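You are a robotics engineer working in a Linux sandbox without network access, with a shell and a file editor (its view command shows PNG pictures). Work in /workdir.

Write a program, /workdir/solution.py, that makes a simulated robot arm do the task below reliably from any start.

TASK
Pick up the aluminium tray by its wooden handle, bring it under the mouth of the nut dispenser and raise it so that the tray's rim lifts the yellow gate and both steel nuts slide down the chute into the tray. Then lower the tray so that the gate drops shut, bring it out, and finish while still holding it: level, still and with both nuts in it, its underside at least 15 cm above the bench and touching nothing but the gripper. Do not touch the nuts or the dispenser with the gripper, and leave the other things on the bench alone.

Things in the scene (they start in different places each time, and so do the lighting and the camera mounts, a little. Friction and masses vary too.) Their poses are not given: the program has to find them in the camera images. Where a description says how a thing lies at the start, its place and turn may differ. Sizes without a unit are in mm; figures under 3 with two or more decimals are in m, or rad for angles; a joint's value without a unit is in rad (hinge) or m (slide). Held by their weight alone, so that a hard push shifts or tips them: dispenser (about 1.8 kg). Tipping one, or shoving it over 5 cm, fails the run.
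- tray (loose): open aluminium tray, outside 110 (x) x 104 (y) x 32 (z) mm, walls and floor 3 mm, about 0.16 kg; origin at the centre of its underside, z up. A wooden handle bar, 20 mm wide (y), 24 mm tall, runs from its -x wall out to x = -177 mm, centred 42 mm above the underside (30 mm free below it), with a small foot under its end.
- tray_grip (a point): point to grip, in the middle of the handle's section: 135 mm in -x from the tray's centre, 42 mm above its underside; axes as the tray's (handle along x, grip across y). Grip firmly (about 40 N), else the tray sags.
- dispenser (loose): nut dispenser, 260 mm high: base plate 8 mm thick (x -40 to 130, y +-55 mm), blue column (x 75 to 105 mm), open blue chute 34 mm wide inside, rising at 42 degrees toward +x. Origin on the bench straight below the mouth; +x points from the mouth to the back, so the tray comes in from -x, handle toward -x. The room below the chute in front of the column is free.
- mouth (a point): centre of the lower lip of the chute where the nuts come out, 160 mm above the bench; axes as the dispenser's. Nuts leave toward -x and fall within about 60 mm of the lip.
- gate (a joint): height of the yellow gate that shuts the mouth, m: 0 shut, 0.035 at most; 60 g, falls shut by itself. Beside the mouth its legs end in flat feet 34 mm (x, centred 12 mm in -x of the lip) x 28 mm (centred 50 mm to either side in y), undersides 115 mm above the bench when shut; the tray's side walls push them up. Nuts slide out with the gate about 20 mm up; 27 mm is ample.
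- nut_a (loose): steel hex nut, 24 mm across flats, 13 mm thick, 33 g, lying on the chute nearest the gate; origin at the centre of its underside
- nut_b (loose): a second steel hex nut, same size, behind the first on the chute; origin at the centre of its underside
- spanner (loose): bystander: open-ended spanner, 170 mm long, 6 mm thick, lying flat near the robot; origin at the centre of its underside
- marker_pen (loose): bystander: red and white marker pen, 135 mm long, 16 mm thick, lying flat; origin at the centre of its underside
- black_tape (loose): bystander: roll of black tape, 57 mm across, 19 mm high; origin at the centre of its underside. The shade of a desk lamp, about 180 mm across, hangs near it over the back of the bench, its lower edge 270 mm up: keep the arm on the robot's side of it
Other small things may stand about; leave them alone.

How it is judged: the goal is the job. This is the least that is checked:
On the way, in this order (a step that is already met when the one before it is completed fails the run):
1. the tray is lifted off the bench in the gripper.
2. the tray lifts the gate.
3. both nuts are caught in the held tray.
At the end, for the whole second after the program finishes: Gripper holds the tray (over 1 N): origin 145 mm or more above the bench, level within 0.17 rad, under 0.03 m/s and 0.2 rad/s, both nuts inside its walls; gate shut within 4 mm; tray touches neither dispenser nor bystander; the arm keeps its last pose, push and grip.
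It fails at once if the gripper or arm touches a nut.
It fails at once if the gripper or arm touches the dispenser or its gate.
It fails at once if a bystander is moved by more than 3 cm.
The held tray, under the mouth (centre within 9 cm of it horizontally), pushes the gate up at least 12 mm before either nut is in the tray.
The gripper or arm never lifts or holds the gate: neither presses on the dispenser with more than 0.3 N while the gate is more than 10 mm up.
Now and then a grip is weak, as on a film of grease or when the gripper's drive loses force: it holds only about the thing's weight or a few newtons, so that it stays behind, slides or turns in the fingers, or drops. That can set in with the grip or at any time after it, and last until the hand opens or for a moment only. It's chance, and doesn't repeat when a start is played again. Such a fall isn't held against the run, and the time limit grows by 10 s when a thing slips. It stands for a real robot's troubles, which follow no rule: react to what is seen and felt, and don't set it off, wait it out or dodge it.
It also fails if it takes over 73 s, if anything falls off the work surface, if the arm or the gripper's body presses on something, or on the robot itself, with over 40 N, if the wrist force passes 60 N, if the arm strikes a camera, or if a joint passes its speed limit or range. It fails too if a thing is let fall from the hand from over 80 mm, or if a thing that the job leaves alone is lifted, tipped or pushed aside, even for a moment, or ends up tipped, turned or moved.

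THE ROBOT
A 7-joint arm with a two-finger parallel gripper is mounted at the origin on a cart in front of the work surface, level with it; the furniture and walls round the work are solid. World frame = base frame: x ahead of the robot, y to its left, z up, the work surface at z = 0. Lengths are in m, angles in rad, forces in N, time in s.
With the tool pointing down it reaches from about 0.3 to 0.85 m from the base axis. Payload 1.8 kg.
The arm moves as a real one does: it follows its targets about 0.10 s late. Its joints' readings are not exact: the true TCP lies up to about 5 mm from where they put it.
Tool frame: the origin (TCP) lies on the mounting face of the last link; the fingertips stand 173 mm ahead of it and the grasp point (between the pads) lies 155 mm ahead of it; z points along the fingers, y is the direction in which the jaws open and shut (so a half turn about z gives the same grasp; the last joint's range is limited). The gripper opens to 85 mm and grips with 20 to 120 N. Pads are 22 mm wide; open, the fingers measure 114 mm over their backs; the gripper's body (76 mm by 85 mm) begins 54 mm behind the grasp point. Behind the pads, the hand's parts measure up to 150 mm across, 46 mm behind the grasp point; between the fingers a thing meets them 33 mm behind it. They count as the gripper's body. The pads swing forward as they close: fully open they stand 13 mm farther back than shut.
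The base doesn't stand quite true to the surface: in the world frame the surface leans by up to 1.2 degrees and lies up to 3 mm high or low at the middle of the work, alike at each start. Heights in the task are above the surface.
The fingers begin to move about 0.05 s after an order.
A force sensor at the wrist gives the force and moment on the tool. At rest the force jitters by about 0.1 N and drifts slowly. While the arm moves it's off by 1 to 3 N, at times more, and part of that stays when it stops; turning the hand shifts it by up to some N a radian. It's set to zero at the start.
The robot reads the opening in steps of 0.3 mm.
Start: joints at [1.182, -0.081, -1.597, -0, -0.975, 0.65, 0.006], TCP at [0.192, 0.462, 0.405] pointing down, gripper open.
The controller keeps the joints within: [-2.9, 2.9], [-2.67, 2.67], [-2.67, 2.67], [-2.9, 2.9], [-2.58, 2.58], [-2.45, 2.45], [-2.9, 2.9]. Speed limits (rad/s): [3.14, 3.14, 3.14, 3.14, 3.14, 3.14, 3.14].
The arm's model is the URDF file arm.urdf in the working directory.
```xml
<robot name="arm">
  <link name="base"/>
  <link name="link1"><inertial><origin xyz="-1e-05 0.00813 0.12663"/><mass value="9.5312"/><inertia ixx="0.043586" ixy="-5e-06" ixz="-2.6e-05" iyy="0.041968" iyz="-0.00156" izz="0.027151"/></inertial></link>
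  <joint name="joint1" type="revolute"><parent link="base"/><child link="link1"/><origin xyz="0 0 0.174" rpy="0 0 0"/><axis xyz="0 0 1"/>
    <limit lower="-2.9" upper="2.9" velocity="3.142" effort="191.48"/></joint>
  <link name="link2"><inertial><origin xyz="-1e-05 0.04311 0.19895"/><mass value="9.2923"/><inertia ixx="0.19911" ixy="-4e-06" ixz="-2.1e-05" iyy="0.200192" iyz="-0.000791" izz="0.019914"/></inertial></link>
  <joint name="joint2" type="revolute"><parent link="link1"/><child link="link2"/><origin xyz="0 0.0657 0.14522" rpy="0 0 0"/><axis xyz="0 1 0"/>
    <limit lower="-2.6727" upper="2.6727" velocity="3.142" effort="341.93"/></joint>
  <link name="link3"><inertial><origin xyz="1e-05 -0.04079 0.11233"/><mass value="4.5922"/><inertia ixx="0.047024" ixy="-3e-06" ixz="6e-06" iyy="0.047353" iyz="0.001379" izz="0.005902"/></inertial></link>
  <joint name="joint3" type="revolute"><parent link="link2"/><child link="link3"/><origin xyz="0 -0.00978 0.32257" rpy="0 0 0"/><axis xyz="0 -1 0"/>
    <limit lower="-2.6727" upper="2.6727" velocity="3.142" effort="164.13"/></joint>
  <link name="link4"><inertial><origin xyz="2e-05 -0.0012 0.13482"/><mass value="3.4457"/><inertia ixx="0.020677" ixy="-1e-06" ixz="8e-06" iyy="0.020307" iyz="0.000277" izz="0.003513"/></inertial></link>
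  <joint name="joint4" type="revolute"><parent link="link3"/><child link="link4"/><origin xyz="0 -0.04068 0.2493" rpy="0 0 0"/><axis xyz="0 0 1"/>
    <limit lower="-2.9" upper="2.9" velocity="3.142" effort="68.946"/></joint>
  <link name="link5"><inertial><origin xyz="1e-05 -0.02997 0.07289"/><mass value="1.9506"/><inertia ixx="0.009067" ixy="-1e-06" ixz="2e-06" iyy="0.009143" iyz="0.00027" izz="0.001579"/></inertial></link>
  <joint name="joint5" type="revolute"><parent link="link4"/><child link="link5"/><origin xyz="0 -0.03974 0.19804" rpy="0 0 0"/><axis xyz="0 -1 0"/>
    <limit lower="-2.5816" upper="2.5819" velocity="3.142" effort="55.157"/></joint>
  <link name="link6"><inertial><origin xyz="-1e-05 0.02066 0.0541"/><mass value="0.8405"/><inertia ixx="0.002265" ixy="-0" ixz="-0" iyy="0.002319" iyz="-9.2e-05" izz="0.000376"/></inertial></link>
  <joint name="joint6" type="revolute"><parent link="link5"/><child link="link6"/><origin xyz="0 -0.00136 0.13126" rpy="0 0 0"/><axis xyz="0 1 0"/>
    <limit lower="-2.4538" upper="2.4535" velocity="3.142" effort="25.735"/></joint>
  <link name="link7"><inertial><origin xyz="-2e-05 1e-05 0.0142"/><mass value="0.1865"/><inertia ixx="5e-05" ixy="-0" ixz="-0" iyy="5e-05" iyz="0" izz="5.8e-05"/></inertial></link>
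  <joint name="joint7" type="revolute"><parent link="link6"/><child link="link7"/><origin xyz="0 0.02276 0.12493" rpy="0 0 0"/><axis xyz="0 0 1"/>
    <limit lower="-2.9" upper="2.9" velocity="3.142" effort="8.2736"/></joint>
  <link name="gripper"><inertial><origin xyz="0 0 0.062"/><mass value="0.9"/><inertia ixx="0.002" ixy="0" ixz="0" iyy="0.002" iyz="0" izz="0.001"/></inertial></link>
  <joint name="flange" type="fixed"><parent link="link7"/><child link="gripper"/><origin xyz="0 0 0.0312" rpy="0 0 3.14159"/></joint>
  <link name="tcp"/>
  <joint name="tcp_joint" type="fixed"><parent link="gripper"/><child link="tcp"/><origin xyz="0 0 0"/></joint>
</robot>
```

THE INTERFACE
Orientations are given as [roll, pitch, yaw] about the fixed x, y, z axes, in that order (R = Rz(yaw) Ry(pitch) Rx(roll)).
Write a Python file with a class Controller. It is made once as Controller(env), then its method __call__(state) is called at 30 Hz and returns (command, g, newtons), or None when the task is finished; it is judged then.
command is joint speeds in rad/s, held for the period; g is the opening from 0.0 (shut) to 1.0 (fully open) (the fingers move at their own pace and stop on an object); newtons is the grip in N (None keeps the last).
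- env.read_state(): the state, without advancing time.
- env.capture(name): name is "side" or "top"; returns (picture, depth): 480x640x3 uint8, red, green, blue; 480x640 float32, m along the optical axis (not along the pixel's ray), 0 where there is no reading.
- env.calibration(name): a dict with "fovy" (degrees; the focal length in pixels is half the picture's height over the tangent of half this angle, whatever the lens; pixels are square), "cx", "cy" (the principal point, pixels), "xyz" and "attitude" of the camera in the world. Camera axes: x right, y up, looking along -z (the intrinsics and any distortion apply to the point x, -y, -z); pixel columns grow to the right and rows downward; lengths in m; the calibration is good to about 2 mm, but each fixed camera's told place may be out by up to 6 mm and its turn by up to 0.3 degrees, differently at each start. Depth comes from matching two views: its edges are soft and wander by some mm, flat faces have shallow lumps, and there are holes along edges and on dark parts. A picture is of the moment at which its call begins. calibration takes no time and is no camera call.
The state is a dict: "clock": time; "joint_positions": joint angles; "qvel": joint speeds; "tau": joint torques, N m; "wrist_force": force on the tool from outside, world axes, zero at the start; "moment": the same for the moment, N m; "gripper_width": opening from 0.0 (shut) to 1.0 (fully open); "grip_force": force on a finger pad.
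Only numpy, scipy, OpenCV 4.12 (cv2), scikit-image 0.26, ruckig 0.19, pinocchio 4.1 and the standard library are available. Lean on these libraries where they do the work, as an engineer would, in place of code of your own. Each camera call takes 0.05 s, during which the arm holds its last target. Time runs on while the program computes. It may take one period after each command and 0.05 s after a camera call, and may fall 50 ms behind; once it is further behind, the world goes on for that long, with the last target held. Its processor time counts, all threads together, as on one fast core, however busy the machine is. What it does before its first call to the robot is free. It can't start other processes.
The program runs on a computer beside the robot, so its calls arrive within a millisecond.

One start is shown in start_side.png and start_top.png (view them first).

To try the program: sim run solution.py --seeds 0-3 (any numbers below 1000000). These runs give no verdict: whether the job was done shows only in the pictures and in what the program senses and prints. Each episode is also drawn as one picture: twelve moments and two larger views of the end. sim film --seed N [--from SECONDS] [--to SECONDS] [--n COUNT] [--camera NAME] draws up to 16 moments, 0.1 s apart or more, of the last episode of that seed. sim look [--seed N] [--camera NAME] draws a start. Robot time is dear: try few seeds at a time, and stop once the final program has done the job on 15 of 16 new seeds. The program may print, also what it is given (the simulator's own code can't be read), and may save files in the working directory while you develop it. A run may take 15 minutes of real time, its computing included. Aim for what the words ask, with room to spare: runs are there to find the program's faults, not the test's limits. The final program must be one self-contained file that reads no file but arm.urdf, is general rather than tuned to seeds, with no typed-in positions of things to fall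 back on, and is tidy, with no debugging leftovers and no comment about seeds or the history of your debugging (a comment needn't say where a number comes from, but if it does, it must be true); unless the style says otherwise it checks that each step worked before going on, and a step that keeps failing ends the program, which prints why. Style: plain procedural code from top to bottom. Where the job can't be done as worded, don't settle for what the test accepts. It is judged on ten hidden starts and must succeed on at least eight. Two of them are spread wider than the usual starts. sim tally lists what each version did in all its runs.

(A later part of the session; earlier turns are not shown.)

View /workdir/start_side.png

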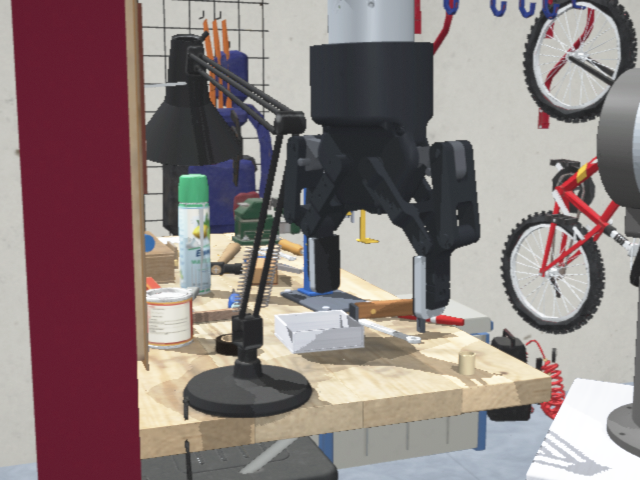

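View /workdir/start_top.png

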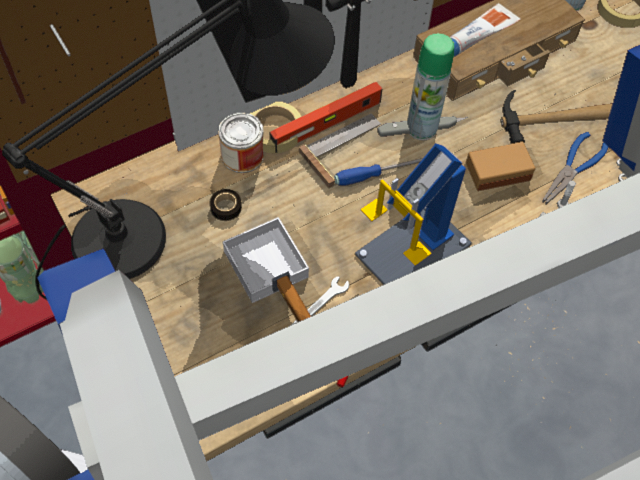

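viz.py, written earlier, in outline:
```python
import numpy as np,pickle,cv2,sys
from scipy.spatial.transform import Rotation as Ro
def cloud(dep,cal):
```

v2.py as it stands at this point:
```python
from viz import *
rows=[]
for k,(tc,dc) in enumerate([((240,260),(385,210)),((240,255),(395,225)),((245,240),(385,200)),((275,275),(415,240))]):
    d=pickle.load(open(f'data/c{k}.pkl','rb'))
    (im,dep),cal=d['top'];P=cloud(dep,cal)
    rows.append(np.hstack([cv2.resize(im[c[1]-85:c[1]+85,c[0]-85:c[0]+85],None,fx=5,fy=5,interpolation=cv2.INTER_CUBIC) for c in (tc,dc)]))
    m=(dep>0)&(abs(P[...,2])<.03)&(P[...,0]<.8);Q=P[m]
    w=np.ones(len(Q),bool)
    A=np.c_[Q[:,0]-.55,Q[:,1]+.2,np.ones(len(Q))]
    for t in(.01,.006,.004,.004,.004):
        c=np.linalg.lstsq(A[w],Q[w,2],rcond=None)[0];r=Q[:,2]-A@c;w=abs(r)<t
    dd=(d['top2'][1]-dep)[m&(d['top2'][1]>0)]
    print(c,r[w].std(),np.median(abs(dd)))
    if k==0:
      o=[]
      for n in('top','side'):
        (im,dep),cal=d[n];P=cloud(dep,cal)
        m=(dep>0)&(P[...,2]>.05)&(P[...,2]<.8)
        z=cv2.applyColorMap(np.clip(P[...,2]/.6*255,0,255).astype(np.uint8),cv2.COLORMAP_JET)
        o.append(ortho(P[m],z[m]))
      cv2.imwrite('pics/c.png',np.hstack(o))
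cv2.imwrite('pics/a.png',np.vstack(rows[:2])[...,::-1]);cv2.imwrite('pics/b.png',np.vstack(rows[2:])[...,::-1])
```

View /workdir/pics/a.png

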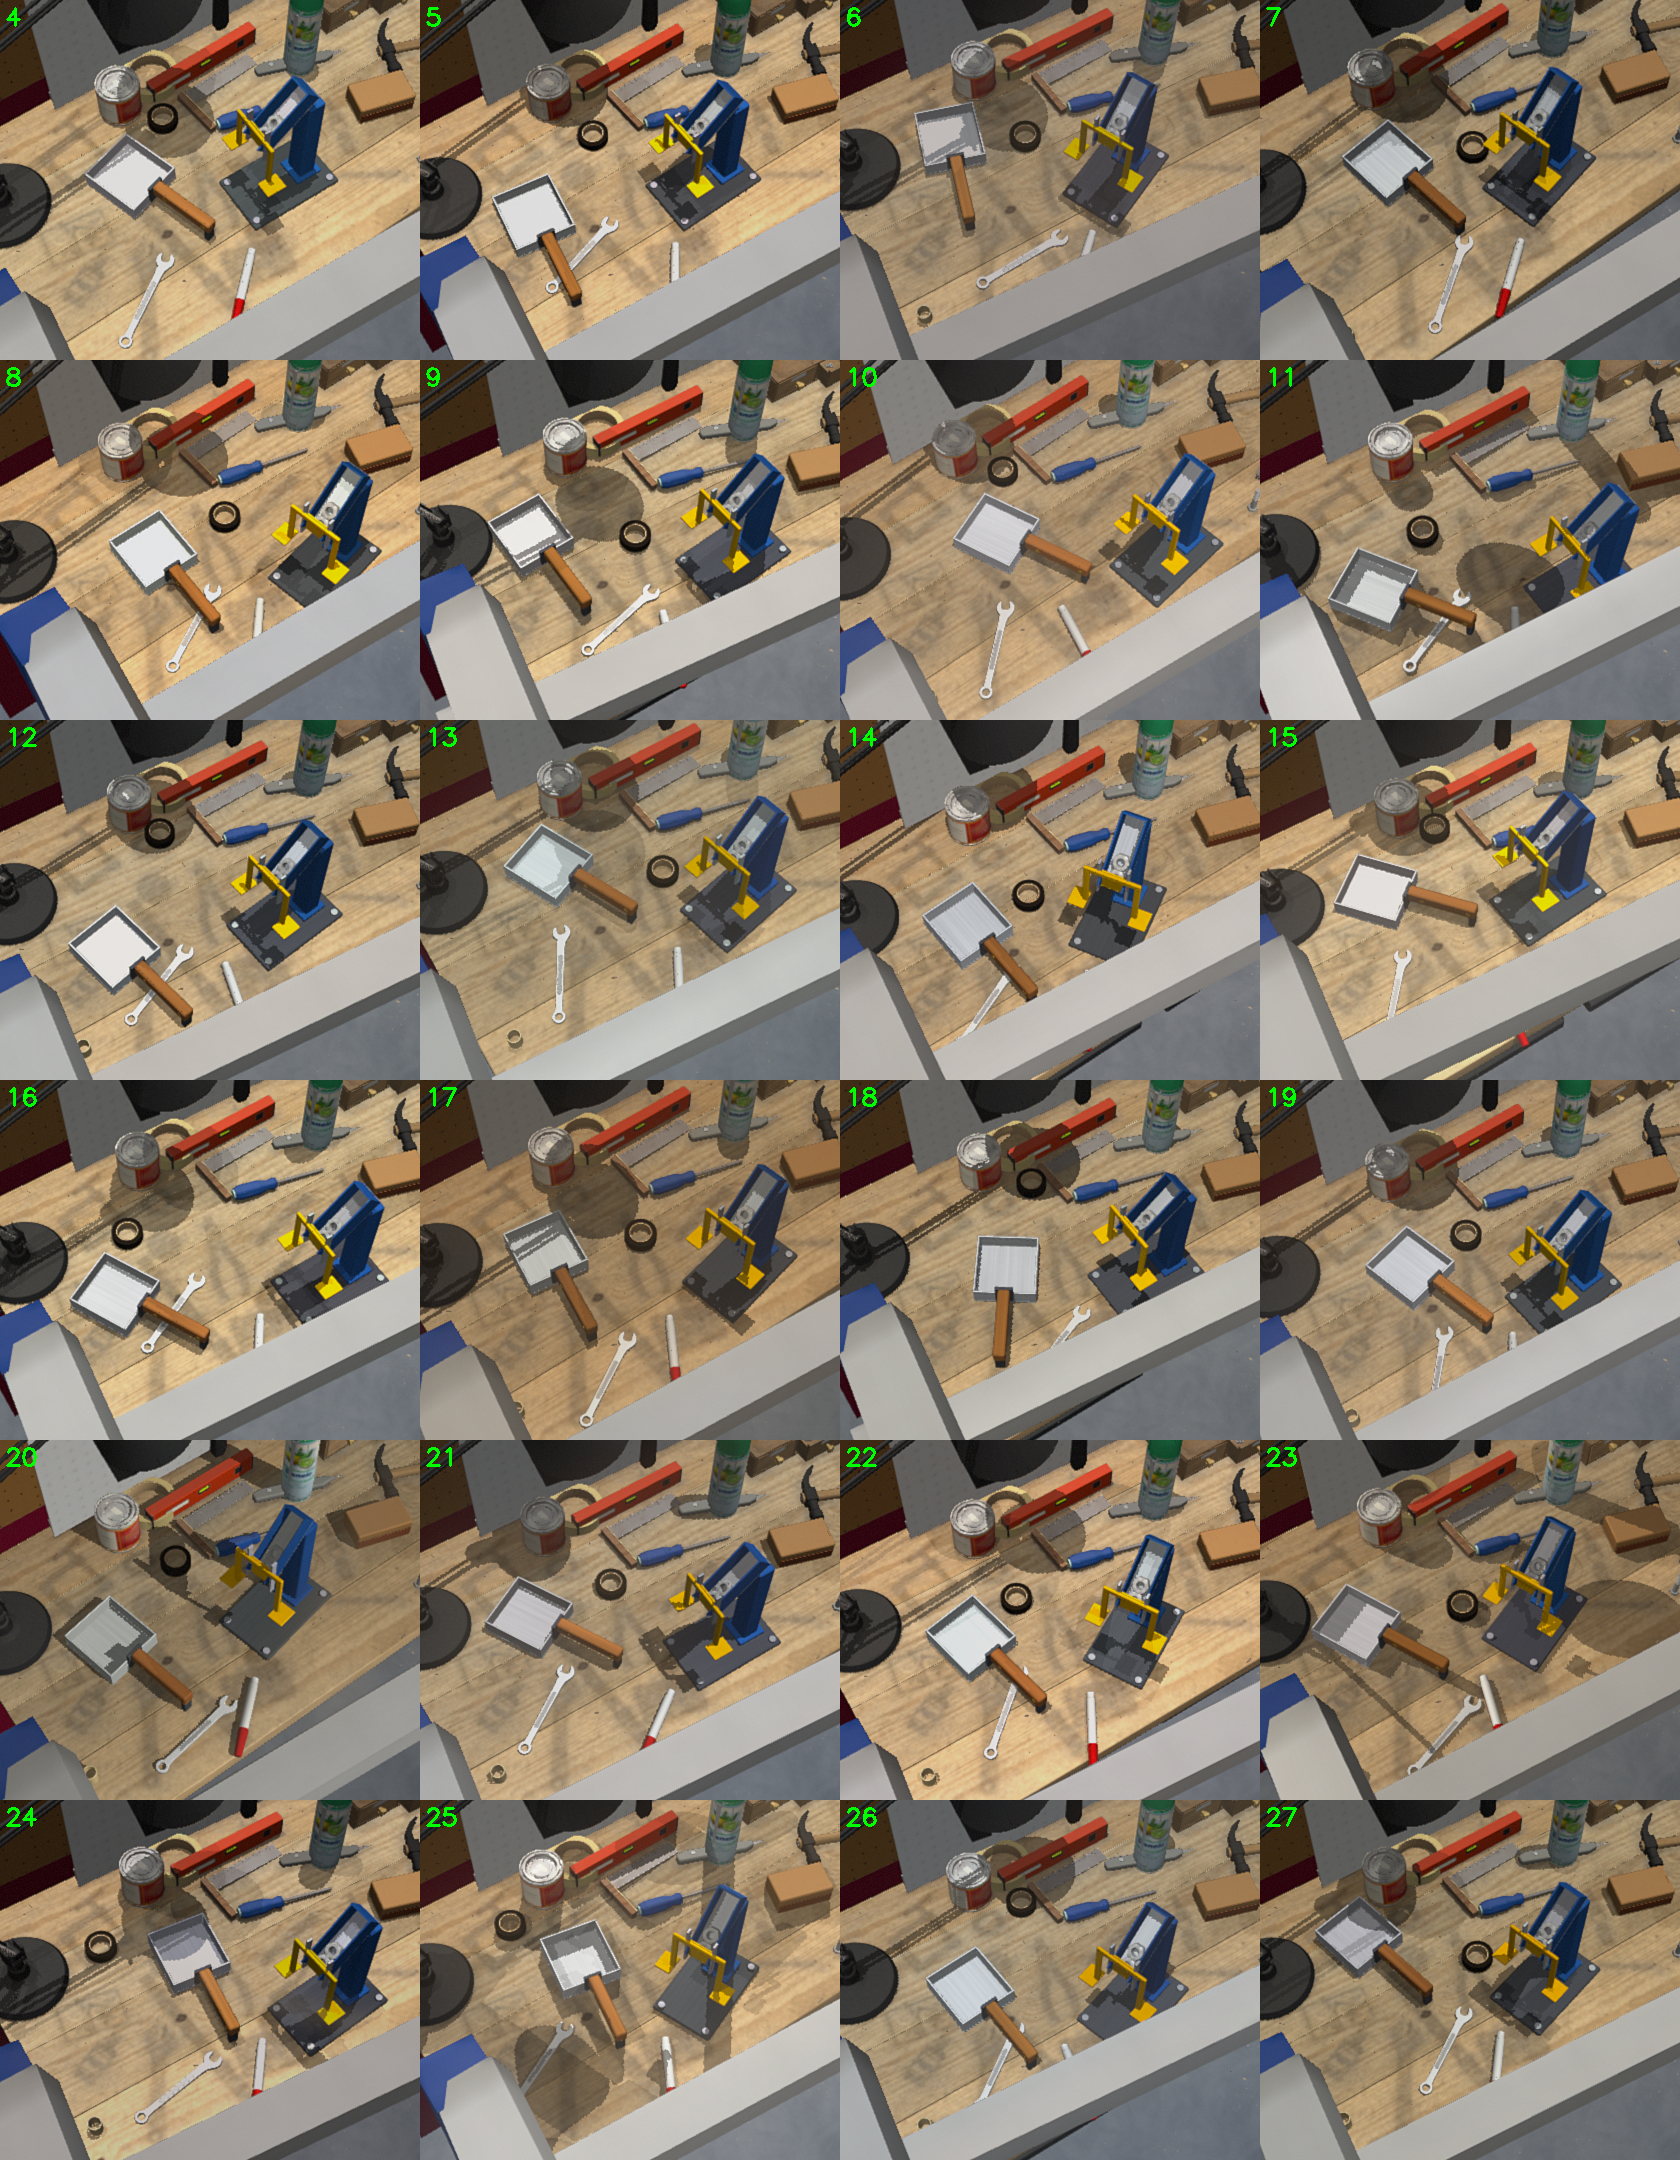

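```bash
cd /workdir; mkdir -p looks; mv pics/look_* looks/; python - <<'E'
import cv2,numpy as np
out=[];H=[]
for s in (3,5,10,12,16,19,22,24):
    im=cv2.imread(f'looks/look_{s}.png')[...,::-1].astype(np.float32)+2
    a=np.log(im[...,0]/im[...,1]);b=np.log(im[...,1]/im[...,2])
    c=(slice(130,380),slice(170,490))
    print(s+1,np.median(a[c]),np.median(b[c]))
    h=np.histogram2d(b[c].ravel(),a[c].ravel(),bins=(250,200),range=((-1.5,3.5),(-1,1)))[0]
    h=cv2.resize(cv2.applyColorMap((np.log1p(h)/np.log(300)*255).clip(0,255).astype(np.uint8),cv2.COLORMAP_JET),(400,500),interpolation=0)
    for v in np.arange(-1,3.5,.5): cv2.putText(h,f'{v}',(0,int((v+1.5)*100)),0,.4,(255,255,255))
    for v in np.arange(-.8,1,.2): cv2.putText(h,f'|{v:.1f}',(int((v+1)*200),12),0,.35,(255,255,255))
    H.append(h)
cv2.imwrite('pics/a.png',np.vstack([np.hstack(H[:4]),np.hstack(H[4:])]))
E
```

View /workdir/pics/a.png

```text
4 0.13481922 0.25941718
6 0.12604073 0.20925444
11 0.13005307 0.22580668
13 0.11563019 0.23001647
17 0.17958558 0.29725152
20 0.1389989 0.25378057
23 0.1612681 0.27698672
25 0.13946614 0.23428135
```

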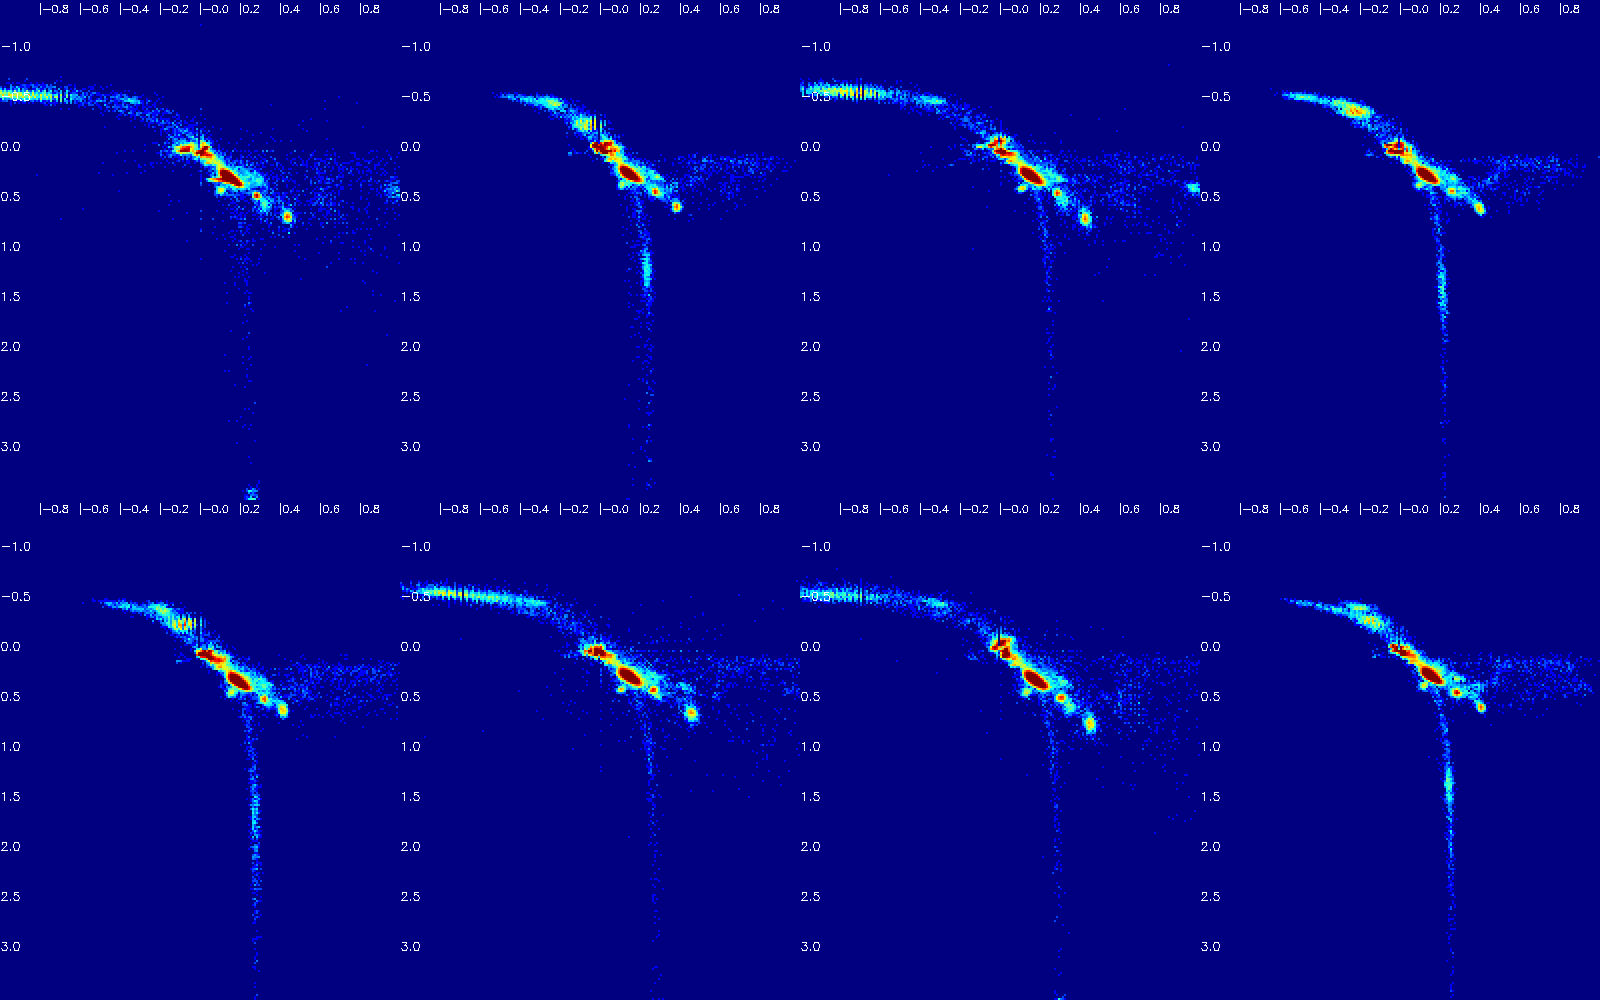

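```bash
cd /workdir; cat > meas.py <<'E'
from viz import *
from scipy.optimize import least_squares
# hand-picked pixels from the 5x crops: (view, crop origin, {name:(u,v)})
V={0:((385,210),(850,0),dict(pFL=(982,573),pFR=(1165,808),pBR=(1573,570),fL_a=(1002,356),fL_b=(1051,415),fR_a=(1184,592),fR_b=(1234,652),fR_c=(1324,600),barL=(1094,210),barR=(1265,425),chL=(1368,52),chR=(1462,143),colR=(1523,187),tipR=(1185,415),tipL=(1112,326),legR=(1240,575),legL=(1092,393))),
1:((395,225),(850,850),dict(pFL=(988,1458),pFR=(1220,1662),pBR=(1560,1350),fL_a=(1000,1248),fL_b=(1061,1300),fR_a=(1234,1448),fR_b=(1299,1507),fR_c=(1373,1437),barL=(1098,1102),barR=(1314,1283),chL=(1352,900),chR=(1462,978),colR=(1506,1000),tipR=(1222,1286),tipL=(1133,1208),legR=(1286,1433),legL=(1096,1268))),
2:((385,200),(850,0),dict(pFL=(992,655),pFR=(1278,803),pBR=(1508,420),fL_a=(987,444),fL_b=(1064,483),fR_a=(1276,582),fR_b=(1356,625),fR_c=(1404,542),barL=(1080,271),barR=(1347,400),chL=(1287,15),chR=(1420,68),legR=(1312,563),legL=(1077,440))),
3:((415,240),(850,850),dict(pFL=(984,1394),fL_a=(1014,1192),fL_b=(1056,1256),fR_a=(1169,1446),fR_b=(1212,1516),fR_c=(1307,1470),barL=(1110,1065),barR=(1252,1298),chL=(1398,932),chR=(1472,1030),colR=(1548,1078),tipR=(1180,1278),tipL=(1118,1182),legR=(1226,1440),legL=(1100,1235)))}
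known=dict(pFL=(-40,55,8),pFR=(-40,-55,8),pBR=(130,-55,8),fL_a=(-29,64,117),fL_b=(-29,36,117),fR_a=(-29,-36,117),fR_b=(-29,-64,117),fR_c=(5,-64,117))
z0=[-.0063,-.0043,-.0022,.0068]
cal=[pickle.load(open(f'data/c{k}.pkl','rb'))['top'][1] for k in range(4)]
def proj(k,p,X):
    c=cal[k];f=240/np.tan(np.radians(c['fovy'])/2)
    W=Ro.from_euler('z',p[2]).apply(np.array(X)/1000)+[p[0],p[1],z0[k]]
    q=(W-c['xyz'])@Ro.from_euler('xyz',c['attitude']).as_matrix()
    return np.array([c['cx']+f*q[0]/-q[2],c['cy']-f*q[1]/-q[2]])
def px(k,n):
    c,o,d=V[k];return (np.array(d[n])-o+.5)/5-.5+np.array(c)-85
ps=[]
for k in V:
    r=least_squares(lambda p:np.concatenate([proj(k,p,known[n])-px(k,n) for n in known if n in V[k][2]]),[.6,-.3,-.7]);ps.append(r.x);print(r.x,r.fun.round(1))
for n in('bar','ch','col','tip','leg'):
    def f(X): return np.concatenate([proj(k,ps[k],X*[1,s,1])-px(k,n+S) for k in V for S,s in(('L',1),('R',-1)) if n+S in V[k][2]])
    r=least_squares(f,[0,20,200.]);print(n,r.x.round(1),r.fun.std())
E
python meas.py
```

```text
[ 0.60207739 -0.31199875 -0.78076917] [-0.8 -1.4 -0.1  0.7  0.8 -0.3 -0.1  0.2 -0.   1.  -0.3 -1.   0.3  0.4
  0.3  0.4]
[ 0.55986154 -0.34713914 -0.57222607] [-1.3 -1.7  0.6  0.5  1.1 -1.  -0.4 -0.   0.2  0.7 -0.5  0.4  0.1  0.4
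  0.3  0.5]
[ 0.57541316 -0.33186854 -0.33684221] [-1.1 -0.5  1.1 -0.1  1.4 -1.4 -0.5  0.2 -0.   0.2 -0.8  0.9 -0.3  0.4
  0.3 -0. ]
[ 0.52950501 -0.3801712  -0.92469599] [-0.7 -1.1 -0.3 -0.7 -0.2  0.5 -0.2 -0.3  0.3  0.6  1.1  0.9]
bar [-13.1  43.5 208.5] 0.40971904079353466
ch [ 65.2  20.2 258.9] 0.8099010283938695
col [ 99.3  18.1 210. ] 0.30821986040601485
tip [-22.   18.4 186.6] 0.3165256336963313
leg [-10.1  40.6 110.5] 0.5455546831233733
```

```bash
cd /workdir; cat > head.py <<'E'
"""Catch two nuts from a gated dispenser in a hand-held tray.

The top camera finds the tray and the dispenser by fitting box models to colour
outlines and depth. The held tray is measured again in front of the dispenser,
so the camera's and the arm's errors cancel. The wrist sensor and the fingers
watch the grip; a tray that slips is set down and picked up anew.

Poses are 4x4 matrices. The "hand" frame sits between the pads with the axes of
a properly held tray: x along the handle towards the tray, z up.
"""
from types import SimpleNamespace

import cv2
import numpy as np
import pinocchio as pin
from scipy import ndimage
from scipy.spatial.transform import Rotation

cv2.setNumThreads(1)


class Failure(Exception):
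    """A step cannot be done; the program ends."""


class Slip(Exception):
    """The tray is no longer held properly."""


# ---------------------------------------------------------------- geometry

def pose(x=0.0, y=0.0, z=0.0, roll=0.0, pitch=0.0, yaw=0.0):
    T = np.eye(4)
    T[:3, :3] = pin.rpy.rpyToMatrix(roll, pitch, yaw)
    T[:3, 3] = x, y, z
    return T


def apply(T, points):
    return points @ T[:3, :3].T + T[:3, 3]


def inv(T):
    return np.linalg.inv(T)


def heading(T):
    return np.arctan2(T[1, 0], T[0, 0])


def wrap(angle):
    return (angle + np.pi) % (2 * np.pi) - np.pi


def box(colour, x, y, z, frame=np.eye(4)):
    """A model part, from its extents in mm."""
    low, high = np.array([x, y, z]).T / 1000
    return SimpleNamespace(colour=colour, half=(high - low) / 2, T=frame @ pose(*(low + high) / 2))


# ---------------------------------------------------------------- models

GREY, BROWN, YELLOW, BLUE = 1, 2, 3, 4

TRAY = [box(GREY, (-55, 55), (-52, 52), (0, 3)),
        box(GREY, (-55, 55), (49, 52), (0, 32)),
        box(GREY, (-55, 55), (-52, -49), (0, 32)),
        box(GREY, (52, 55), (-52, 52), (0, 32)),
        box(GREY, (-55, -52), (-52, 52), (0, 32)),
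        box(GREY, (-60, -55), (-15, 15), (14, 54)),
        box(GREY, (-176, -166), (-8, 8), (0, 30)),
        box(BROWN, (-177, -60), (-10, 10), (30, 54))]
GRIP = pose(-0.135, 0, 0.042)

CHUTE = pose(z=0.160, pitch=-np.radians(42))
STAND = [box(GREY, (-40, 130), (-55, 55), (0, 8)),
         box(BLUE, (75, 105), (-20, 20), (8, 222)),
         box(BLUE, (67, 113), (-27, 27), (8, 14)),
         box(GREY, (0, 115), (-17, 17), (-3, 0), CHUTE),
         box(BLUE, (0, 118), (17, 20), (-3, 30), CHUTE),
         box(BLUE, (0, 118), (-20, -17), (-3, 30), CHUTE),
         box(BLUE, (115, 118), (-20, 20), (-3, 30), CHUTE)]
GATE = [box(YELLOW, (-29, 5), (36, 64), (115, 118)),
        box(YELLOW, (-29, 5), (-64, -36), (115, 118)),
        box(YELLOW, (-16, -8), (38, 44), (118, 208)),
        box(YELLOW, (-16, -8), (-44, -38), (118, 208)),
        box(YELLOW, (-16, -8), (-44, 44), (202, 208)),
        box(YELLOW, (-9, -5), (-16, 16), (162, 206))]


# ---------------------------------------------------------------- vision

def make_camera(calibration):
    """Camera pose with x right, y down, z forward, and one ray per pixel."""
    focal = 240 / np.tan(np.radians(calibration["fovy"]) / 2)
    centre = np.array([calibration["cx"], calibration["cy"]])
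    rows, cols = np.mgrid[:480, :640]
    rays = np.dstack([(cols - centre[0]) / focal, (rows - centre[1]) / focal, np.ones((480, 640))])
    T = pose(*calibration["xyz"], *calibration["attitude"]) @ pose(roll=np.pi)
    return SimpleNamespace(T=T, focal=focal, centre=centre, rays=rays.astype(np.float32), wood=None)


def project(camera, points):
    """World points to pixel (column, row) and depth."""
    p = (points - camera.T[:3, 3]) @ camera.T[:3, :3]
    return p[..., :2] / p[..., 2:] * camera.focal + camera.centre, p[..., 2]


def photograph(env, frames):
    """Mean picture and depth of several frames."""
    picture = np.zeros((480, 640, 3), np.float32)
    depth = np.zeros((480, 640), np.float32)
    count = np.zeros((480, 640), np.float32)
    for _ in range(frames):
        rgb, z = env.capture("top")
        picture += rgb
        depth += z
        count += z > 0
    return picture / frames, np.where(count > frames / 2, depth / np.maximum(count, 1), 0)


def cloud(camera, depth):
    return apply(camera.T, camera.rays * depth[..., None])


def chroma(picture):
    """Log colour ratios red/green and green/blue, which shadows hardly change."""
    log = np.log(picture + 2)
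    return log[..., :2] - log[..., 1:]


def find_bench(camera, picture, depth):
    """Fit the bench plane, z = plane . (x, y, 1), and note the colour of its wood.

    The bench's height is known better than the camera's, so the camera is
    shifted to put the middle of the bench at z = 0.
    """
    points = cloud(camera, depth[:])[::3, ::3]
    near = (depth[::3, ::3] > 0) & (abs(points[..., 2]) < 0.035) & (np.hypot(*points.T[:2]).T < 0.9)
    points, colours = points[near], chroma(picture[::3, ::3])[near]
    if len(points) < 1000:
        raise Failure("the bench is not in view")
    A = np.c_[points[:, :2], np.ones(len(points))]
    plane = np.array([0, 0, np.median(points[:, 2])])
    for band in (0.012, 0.007, 0.004, 0.003, 0.003):
        flat = abs(points[:, 2] - A @ plane) < band
        plane = np.linalg.lstsq(A[flat], points[flat, 2], rcond=None)[0]
    offset = points[flat, 2].mean()
    camera.T[2, 3] -= offset
    camera.wood = np.median(colours[flat], axis=0)
    return plane - [0, 0, offset]


def on_bench(plane, x, y, yaw, height=0.0):
    """The pose of a thing level with the bench."""
    return pose(x, y, plane @ [x, y, 1] + height, plane[1], -plane[0]) @ pose(yaw=yaw)


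def make_view(camera, picture, depth):
    """Label each pixel by its colour relative to the bench's."""
    red, green = (chroma(picture) - camera.wood).transpose(2, 0, 1)
    labels = np.zeros(depth.shape, np.uint8)
    labels[red + green < -0.22] = GREY
    labels[(red > 0.15) & (green > 0.15)] = BROWN
    labels[(green > 0.5) & (red < 0.17)] = YELLOW
    labels[(green < -0.53) & (red < -0.28)] = BLUE
    nearest = cv2.erode(np.where(depth > 0, depth, 9).astype(np.float32), np.ones((7, 7)))
    return SimpleNamespace(camera=camera, picture=picture, depth=depth, labels=labels, nearest=nearest)


def render(camera, parts, T):
    """Ray-cast a model: image window, colour labels, depth and part numbers."""
    signs = np.array([[x, y, z] for x in (-1, 1) for y in (-1, 1) for z in (-1, 1)])
    corners = [project(camera, apply(T @ part.T, signs * part.half))[0] for part in parts]
    low = np.clip(np.min(corners, axis=(0, 1)).astype(int) - 14, 0, [630, 470])
    high = np.clip(np.max(corners, axis=(0, 1)).astype(int) + 15, low + 10, [640, 480])
    window = np.s_[low[1]:high[1], low[0]:high[0]]
    rays = camera.rays[window]
    depth = np.full(rays.shape[:2], 9, np.float32)
    labels = np.zeros(rays.shape[:2], np.uint8)
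    index = np.full(rays.shape[:2], -1)
    for number, (part, pixels) in enumerate(zip(parts, corners)):
        a = np.maximum(pixels.min(0).astype(int) - low, 0)
        b = np.maximum(pixels.max(0).astype(int) + 2 - low, 0)
        patch = np.s_[a[1]:b[1], a[0]:b[0]]
        eye = inv(T @ part.T) @ camera.T
        direction = rays[patch] @ eye[:3, :3].T + 1e-12
        middle, reach = -eye[:3, 3] / direction, part.half / abs(direction)
        enter, leave = (middle - reach).max(-1), (middle + reach).min(-1)
        hit = (enter < leave) & (enter < depth[patch])
        depth[patch][hit], labels[patch][hit], index[patch][hit] = enter[hit], part.colour, number
    return window, labels, depth, index


def signed_distance(mask):
    """Pixels from the mask's outline, negative inside."""
    mask = mask.astype(np.uint8)
    inside, outside = (cv2.distanceTransform(m, cv2.DIST_L2, 5) for m in (mask, 1 - mask))
    return np.clip(np.where(mask, 0.5 - inside, outside - 0.5), -50, 50)


def unhidden(view, window, depth):
    """Where nothing stands in front of the rendered model."""
    return view.nearest[window] > cv2.erode(depth, np.ones((11, 11))) - 0.03


def fit(view, parts, place, spread, flats=(), rounds=(8, 5, 3, 2, 1.5, 1.5)):
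    """Fit the parameters of place(parameters) -> pose, starting from zero.

    The model's colour outlines are drawn onto those in the picture, and the
    parts numbered in flats onto the depth. spread is each parameter's prior;
    rounds holds the outlier limit in pixels for each round. Returns the
    parameters, the pose, and the shares of the model that are in sight and,
    of those, in the right colour.
    """
    camera, spread = view.camera, np.array(spread, float)
    x = np.zeros(len(spread))
    for limit in rounds:
        T = place(x)
        window, labels, depth, index = render(camera, parts, T)
        corner = np.array([window[1].start, window[0].start])
        seen = unhidden(view, window, depth) & (labels > 0)
        local = apply(inv(T) @ camera.T, camera.rays[window] * depth[..., None])
        outlines = []
        for colour in {part.colour for part in parts}:
            mask = labels == colour
            beyond = cv2.erode(np.where(mask, 9, depth), cv2.getStructuringElement(cv2.MORPH_CROSS, (3, 3)))
            edge = mask & seen & (signed_distance(mask) > -0.6) & (beyond > depth - 0.004)
            outlines.append((local[edge], signed_distance(view.labels[window] == colour)))
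        flat = np.zeros(labels.shape, bool)
        for number in flats:
            flat |= cv2.erode(np.uint8((index == number) & seen), np.ones((11, 11))) > 0
        flat &= view.depth[window] > 0
        flat_points, flat_depth = local[flat][::12], view.depth[window][flat][::12]

        def residuals(x):
            T = place(x)
            r = [ndimage.map_coordinates(field, (project(camera, apply(T, points))[0] - corner).T[::-1],
                                         order=1, mode="nearest") + 0.5 for points, field in outlines]
            return np.concatenate(r + [(project(camera, apply(T, flat_points))[1] - flat_depth) / 0.004])

        for _ in range(3):
            r = residuals(x)
            J = np.stack([(residuals(x + d) - residuals(x - d)) / 0.1 for d in np.diag(spread) * 0.05], 1)
            weight = 0.3 * np.maximum(1 - (r / limit) ** 2, 0) ** 2
            x = x - spread * np.linalg.solve(J.T * weight @ J + np.eye(len(x)), J.T * weight @ r + x / spread)
    agree = [np.mean(view.labels[window][seen & (labels == c)] == c) for c in np.unique(labels[seen])]
    return SimpleNamespace(x=x, T=place(x), sight=seen.sum() / max(np.sum(labels > 0), 1),
                           match=np.mean(agree) if agree else 0.0)


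def search(view, plane, parts, colour, heights):
    """Rough poses (x, y, yaw) of a model standing on the bench, best first.

    Every heading is tried around each patch of the given colour that lies
    within the given heights.
    """
    points = cloud(view.camera, view.depth)
    height = points[..., 2] - points[..., :2] @ plane[:2] - plane[2]
    mask = (view.labels == colour) & (view.depth > 0) & (height > heights[0]) & (height < heights[1])
    mask &= np.hypot(points[..., 0], points[..., 1]) < 0.95
    count, patches = cv2.connectedComponents(cv2.dilate(np.uint8(mask), np.ones((9, 9))))
    sizes = np.bincount(patches[mask], minlength=count)
    rng = np.random.default_rng(0)
    samples, maps = {}, {}
    for c in {part.colour for part in parts}:
        own = [part for part in parts if part.colour == c]
        area = np.array([np.prod(np.sort(part.half)[1:]) for part in own])
        samples[c] = np.array([apply(own[i].T, rng.uniform(-1, 1, 3) * own[i].half)
                               for i in rng.choice(len(own), 40, p=area / area.sum())])
        fits = (view.labels == c) & ((height < heights[1] + 0.06) | (view.depth == 0))
        maps[c] = cv2.GaussianBlur(np.float32(fits & (height > heights[0]) if c == BROWN else fits), (0, 0), 2.5)
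    steps = np.arange(-0.048, 0.049, 0.008)
    shifts = np.array([[x, y, 0] for x in steps for y in steps])
    found = []
    for patch in np.argsort(-sizes)[:4]:
        if sizes[patch] < 25:
            break
        middle = np.median(points[mask & (patches == patch)], axis=0)
        best = (-1.0, None)
        for yaw in np.radians(np.arange(-180, 180, 7.5)):
            x, y = (middle - apply(pose(yaw=yaw), samples[colour].mean(0)))[:2]
            T = on_bench(plane, x, y, yaw)
            score = 1.0
            for c in samples:
                pixels = project(view.camera, apply(T, samples[c]) + shifts[:, None])[0]
                cols, rows = np.clip(pixels + 0.5, 0, [639, 479]).astype(int).transpose(2, 0, 1)
                score = score * (maps[c][rows, cols].mean(1) + 0.05)
            k = np.argmax(score)
            if score[k] > best[0]:
                best = (score[k], (x + shifts[k, 0], y + shifts[k, 1], yaw))
        found.append(best)
    return [guess for _, guess in sorted(found, reverse=True)]


def find_dispenser(view, plane):
    for x, y, yaw in search(view, plane, STAND + GATE, YELLOW, (0.09, 0.23))[:2]:
        result = fit(view, STAND + GATE, lambda p: on_bench(plane, x + p[0], y + p[1], yaw + p[2]),
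                     (0.015, 0.015, 0.15))
        if result.match > 0.65:
            return result.T
    return None


def find_tray(view, plane):
    """The pose of the tray lying on the bench, or partly on something low."""
    for x, y, yaw in search(view, plane, TRAY, BROWN, (0.035, 0.085))[:2]:
        start = on_bench(plane, x, y, yaw)
        result = fit(view, TRAY, lambda p: start @ pose(*p), (0.015, 0.015, 0.004, 0.03, 0.03, 0.15), flats=(0,))
        if result.match > 0.75 and result.sight > 0.3:
            return result.T
    return None
E
cat > t1.py <<'E'
from head import *
import pickle,time
def overlay(im,cam,parts,T,S=5):
    w,l,d,i=render(cam,parts,T)
    c=cv2.resize(np.uint8(im[w]),None,fx=S,fy=S,interpolation=cv2.INTER_CUBIC)
    L=cv2.resize(l,None,fx=S,fy=S,interpolation=0)
    c[cv2.morphologyEx(L,cv2.MORPH_GRADIENT,np.ones((2,2)))>0]=(255,0,255)
    o=np.zeros((170*S,170*S,3),np.uint8);c=c[:170*S,:170*S];o[:c.shape[0],:c.shape[1]]=c
    return o
PAL=np.array([[90,70,40],[200,200,200],[200,80,0],[255,255,0],[0,0,255]],np.uint8)
if __name__=='__main__':
  rows=[]
  for k in range(4):
    d=pickle.load(open(f'data/c{k}.pkl','rb'))
    it=iter([d['top'][0],d['top2']]);env=SimpleNamespace(capture=lambda n:next(it))
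    cam=make_camera(d['top'][1]);t=time.process_time();im,dep=photograph(env,2);pl=find_bench(cam,im,dep);v=make_view(cam,im,dep)
    t1=time.process_time();D=find_dispenser(v,pl);t2=time.process_time();T=find_tray(v,pl);t3=time.process_time()
    print(pl,t1-t,t2-t1,t3-t2)
    for X in(D,T):print(X[:3,3].round(4),pin.rpy.matrixToRpy(X[:3,:3]).round(3))
    rows.append(np.hstack([overlay(im,cam,STAND+GATE,D,3),overlay(PAL[v.labels],cam,STAND+GATE,D,3),overlay(im,cam,TRAY,T,3),overlay(PAL[v.labels],cam,TRAY,T,3)]))
  cv2.imwrite('pics/a.png',np.vstack(rows)[...,::-1])
E
OMP_NUM_THREADS=1 python t1.py
```

View /workdir/pics/a.png

```text
[ 0.00142801 -0.00554353 -0.00198302] 0.019807595999999983 0.18323854100000003 0.16000884299999996
[ 6.023e-01 -3.114e-01  6.000e-04] [-0.003 -0.005 -0.783]
[ 0.5781 -0.0896 -0.0014] [-0.024 -0.     0.671]
[-0.00172181 -0.00792648 -0.00063637] 0.017332823000000053 0.18523318300000002 0.15336814799999987
[ 0.5594 -0.3474  0.0012] [-0.008 -0.003 -0.57 ]
[ 0.5197 -0.0754 -0.0029] [-0.031  0.018  1.453]
[-0.0004439  -0.0007006   0.00010005] 0.01907702500000008 0.17909050800000004 0.15628104899999995
[ 5.756e-01 -3.316e-01  1.000e-04] [-0.001  0.    -0.334]
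[ 5.713e-01 -1.159e-01 -1.000e-04] [-0.017 -0.011  0.554]
[ 0.004535   -0.00362881 -0.00325816] 0.0158985920000001 0.18362217199999997 0.15594865999999996
[ 5.305e-01 -3.797e-01  5.000e-04] [ 0.001 -0.006 -0.925]
[ 5.295e-01 -1.711e-01 -3.000e-04] [-0.026 -0.008  0.589]
```

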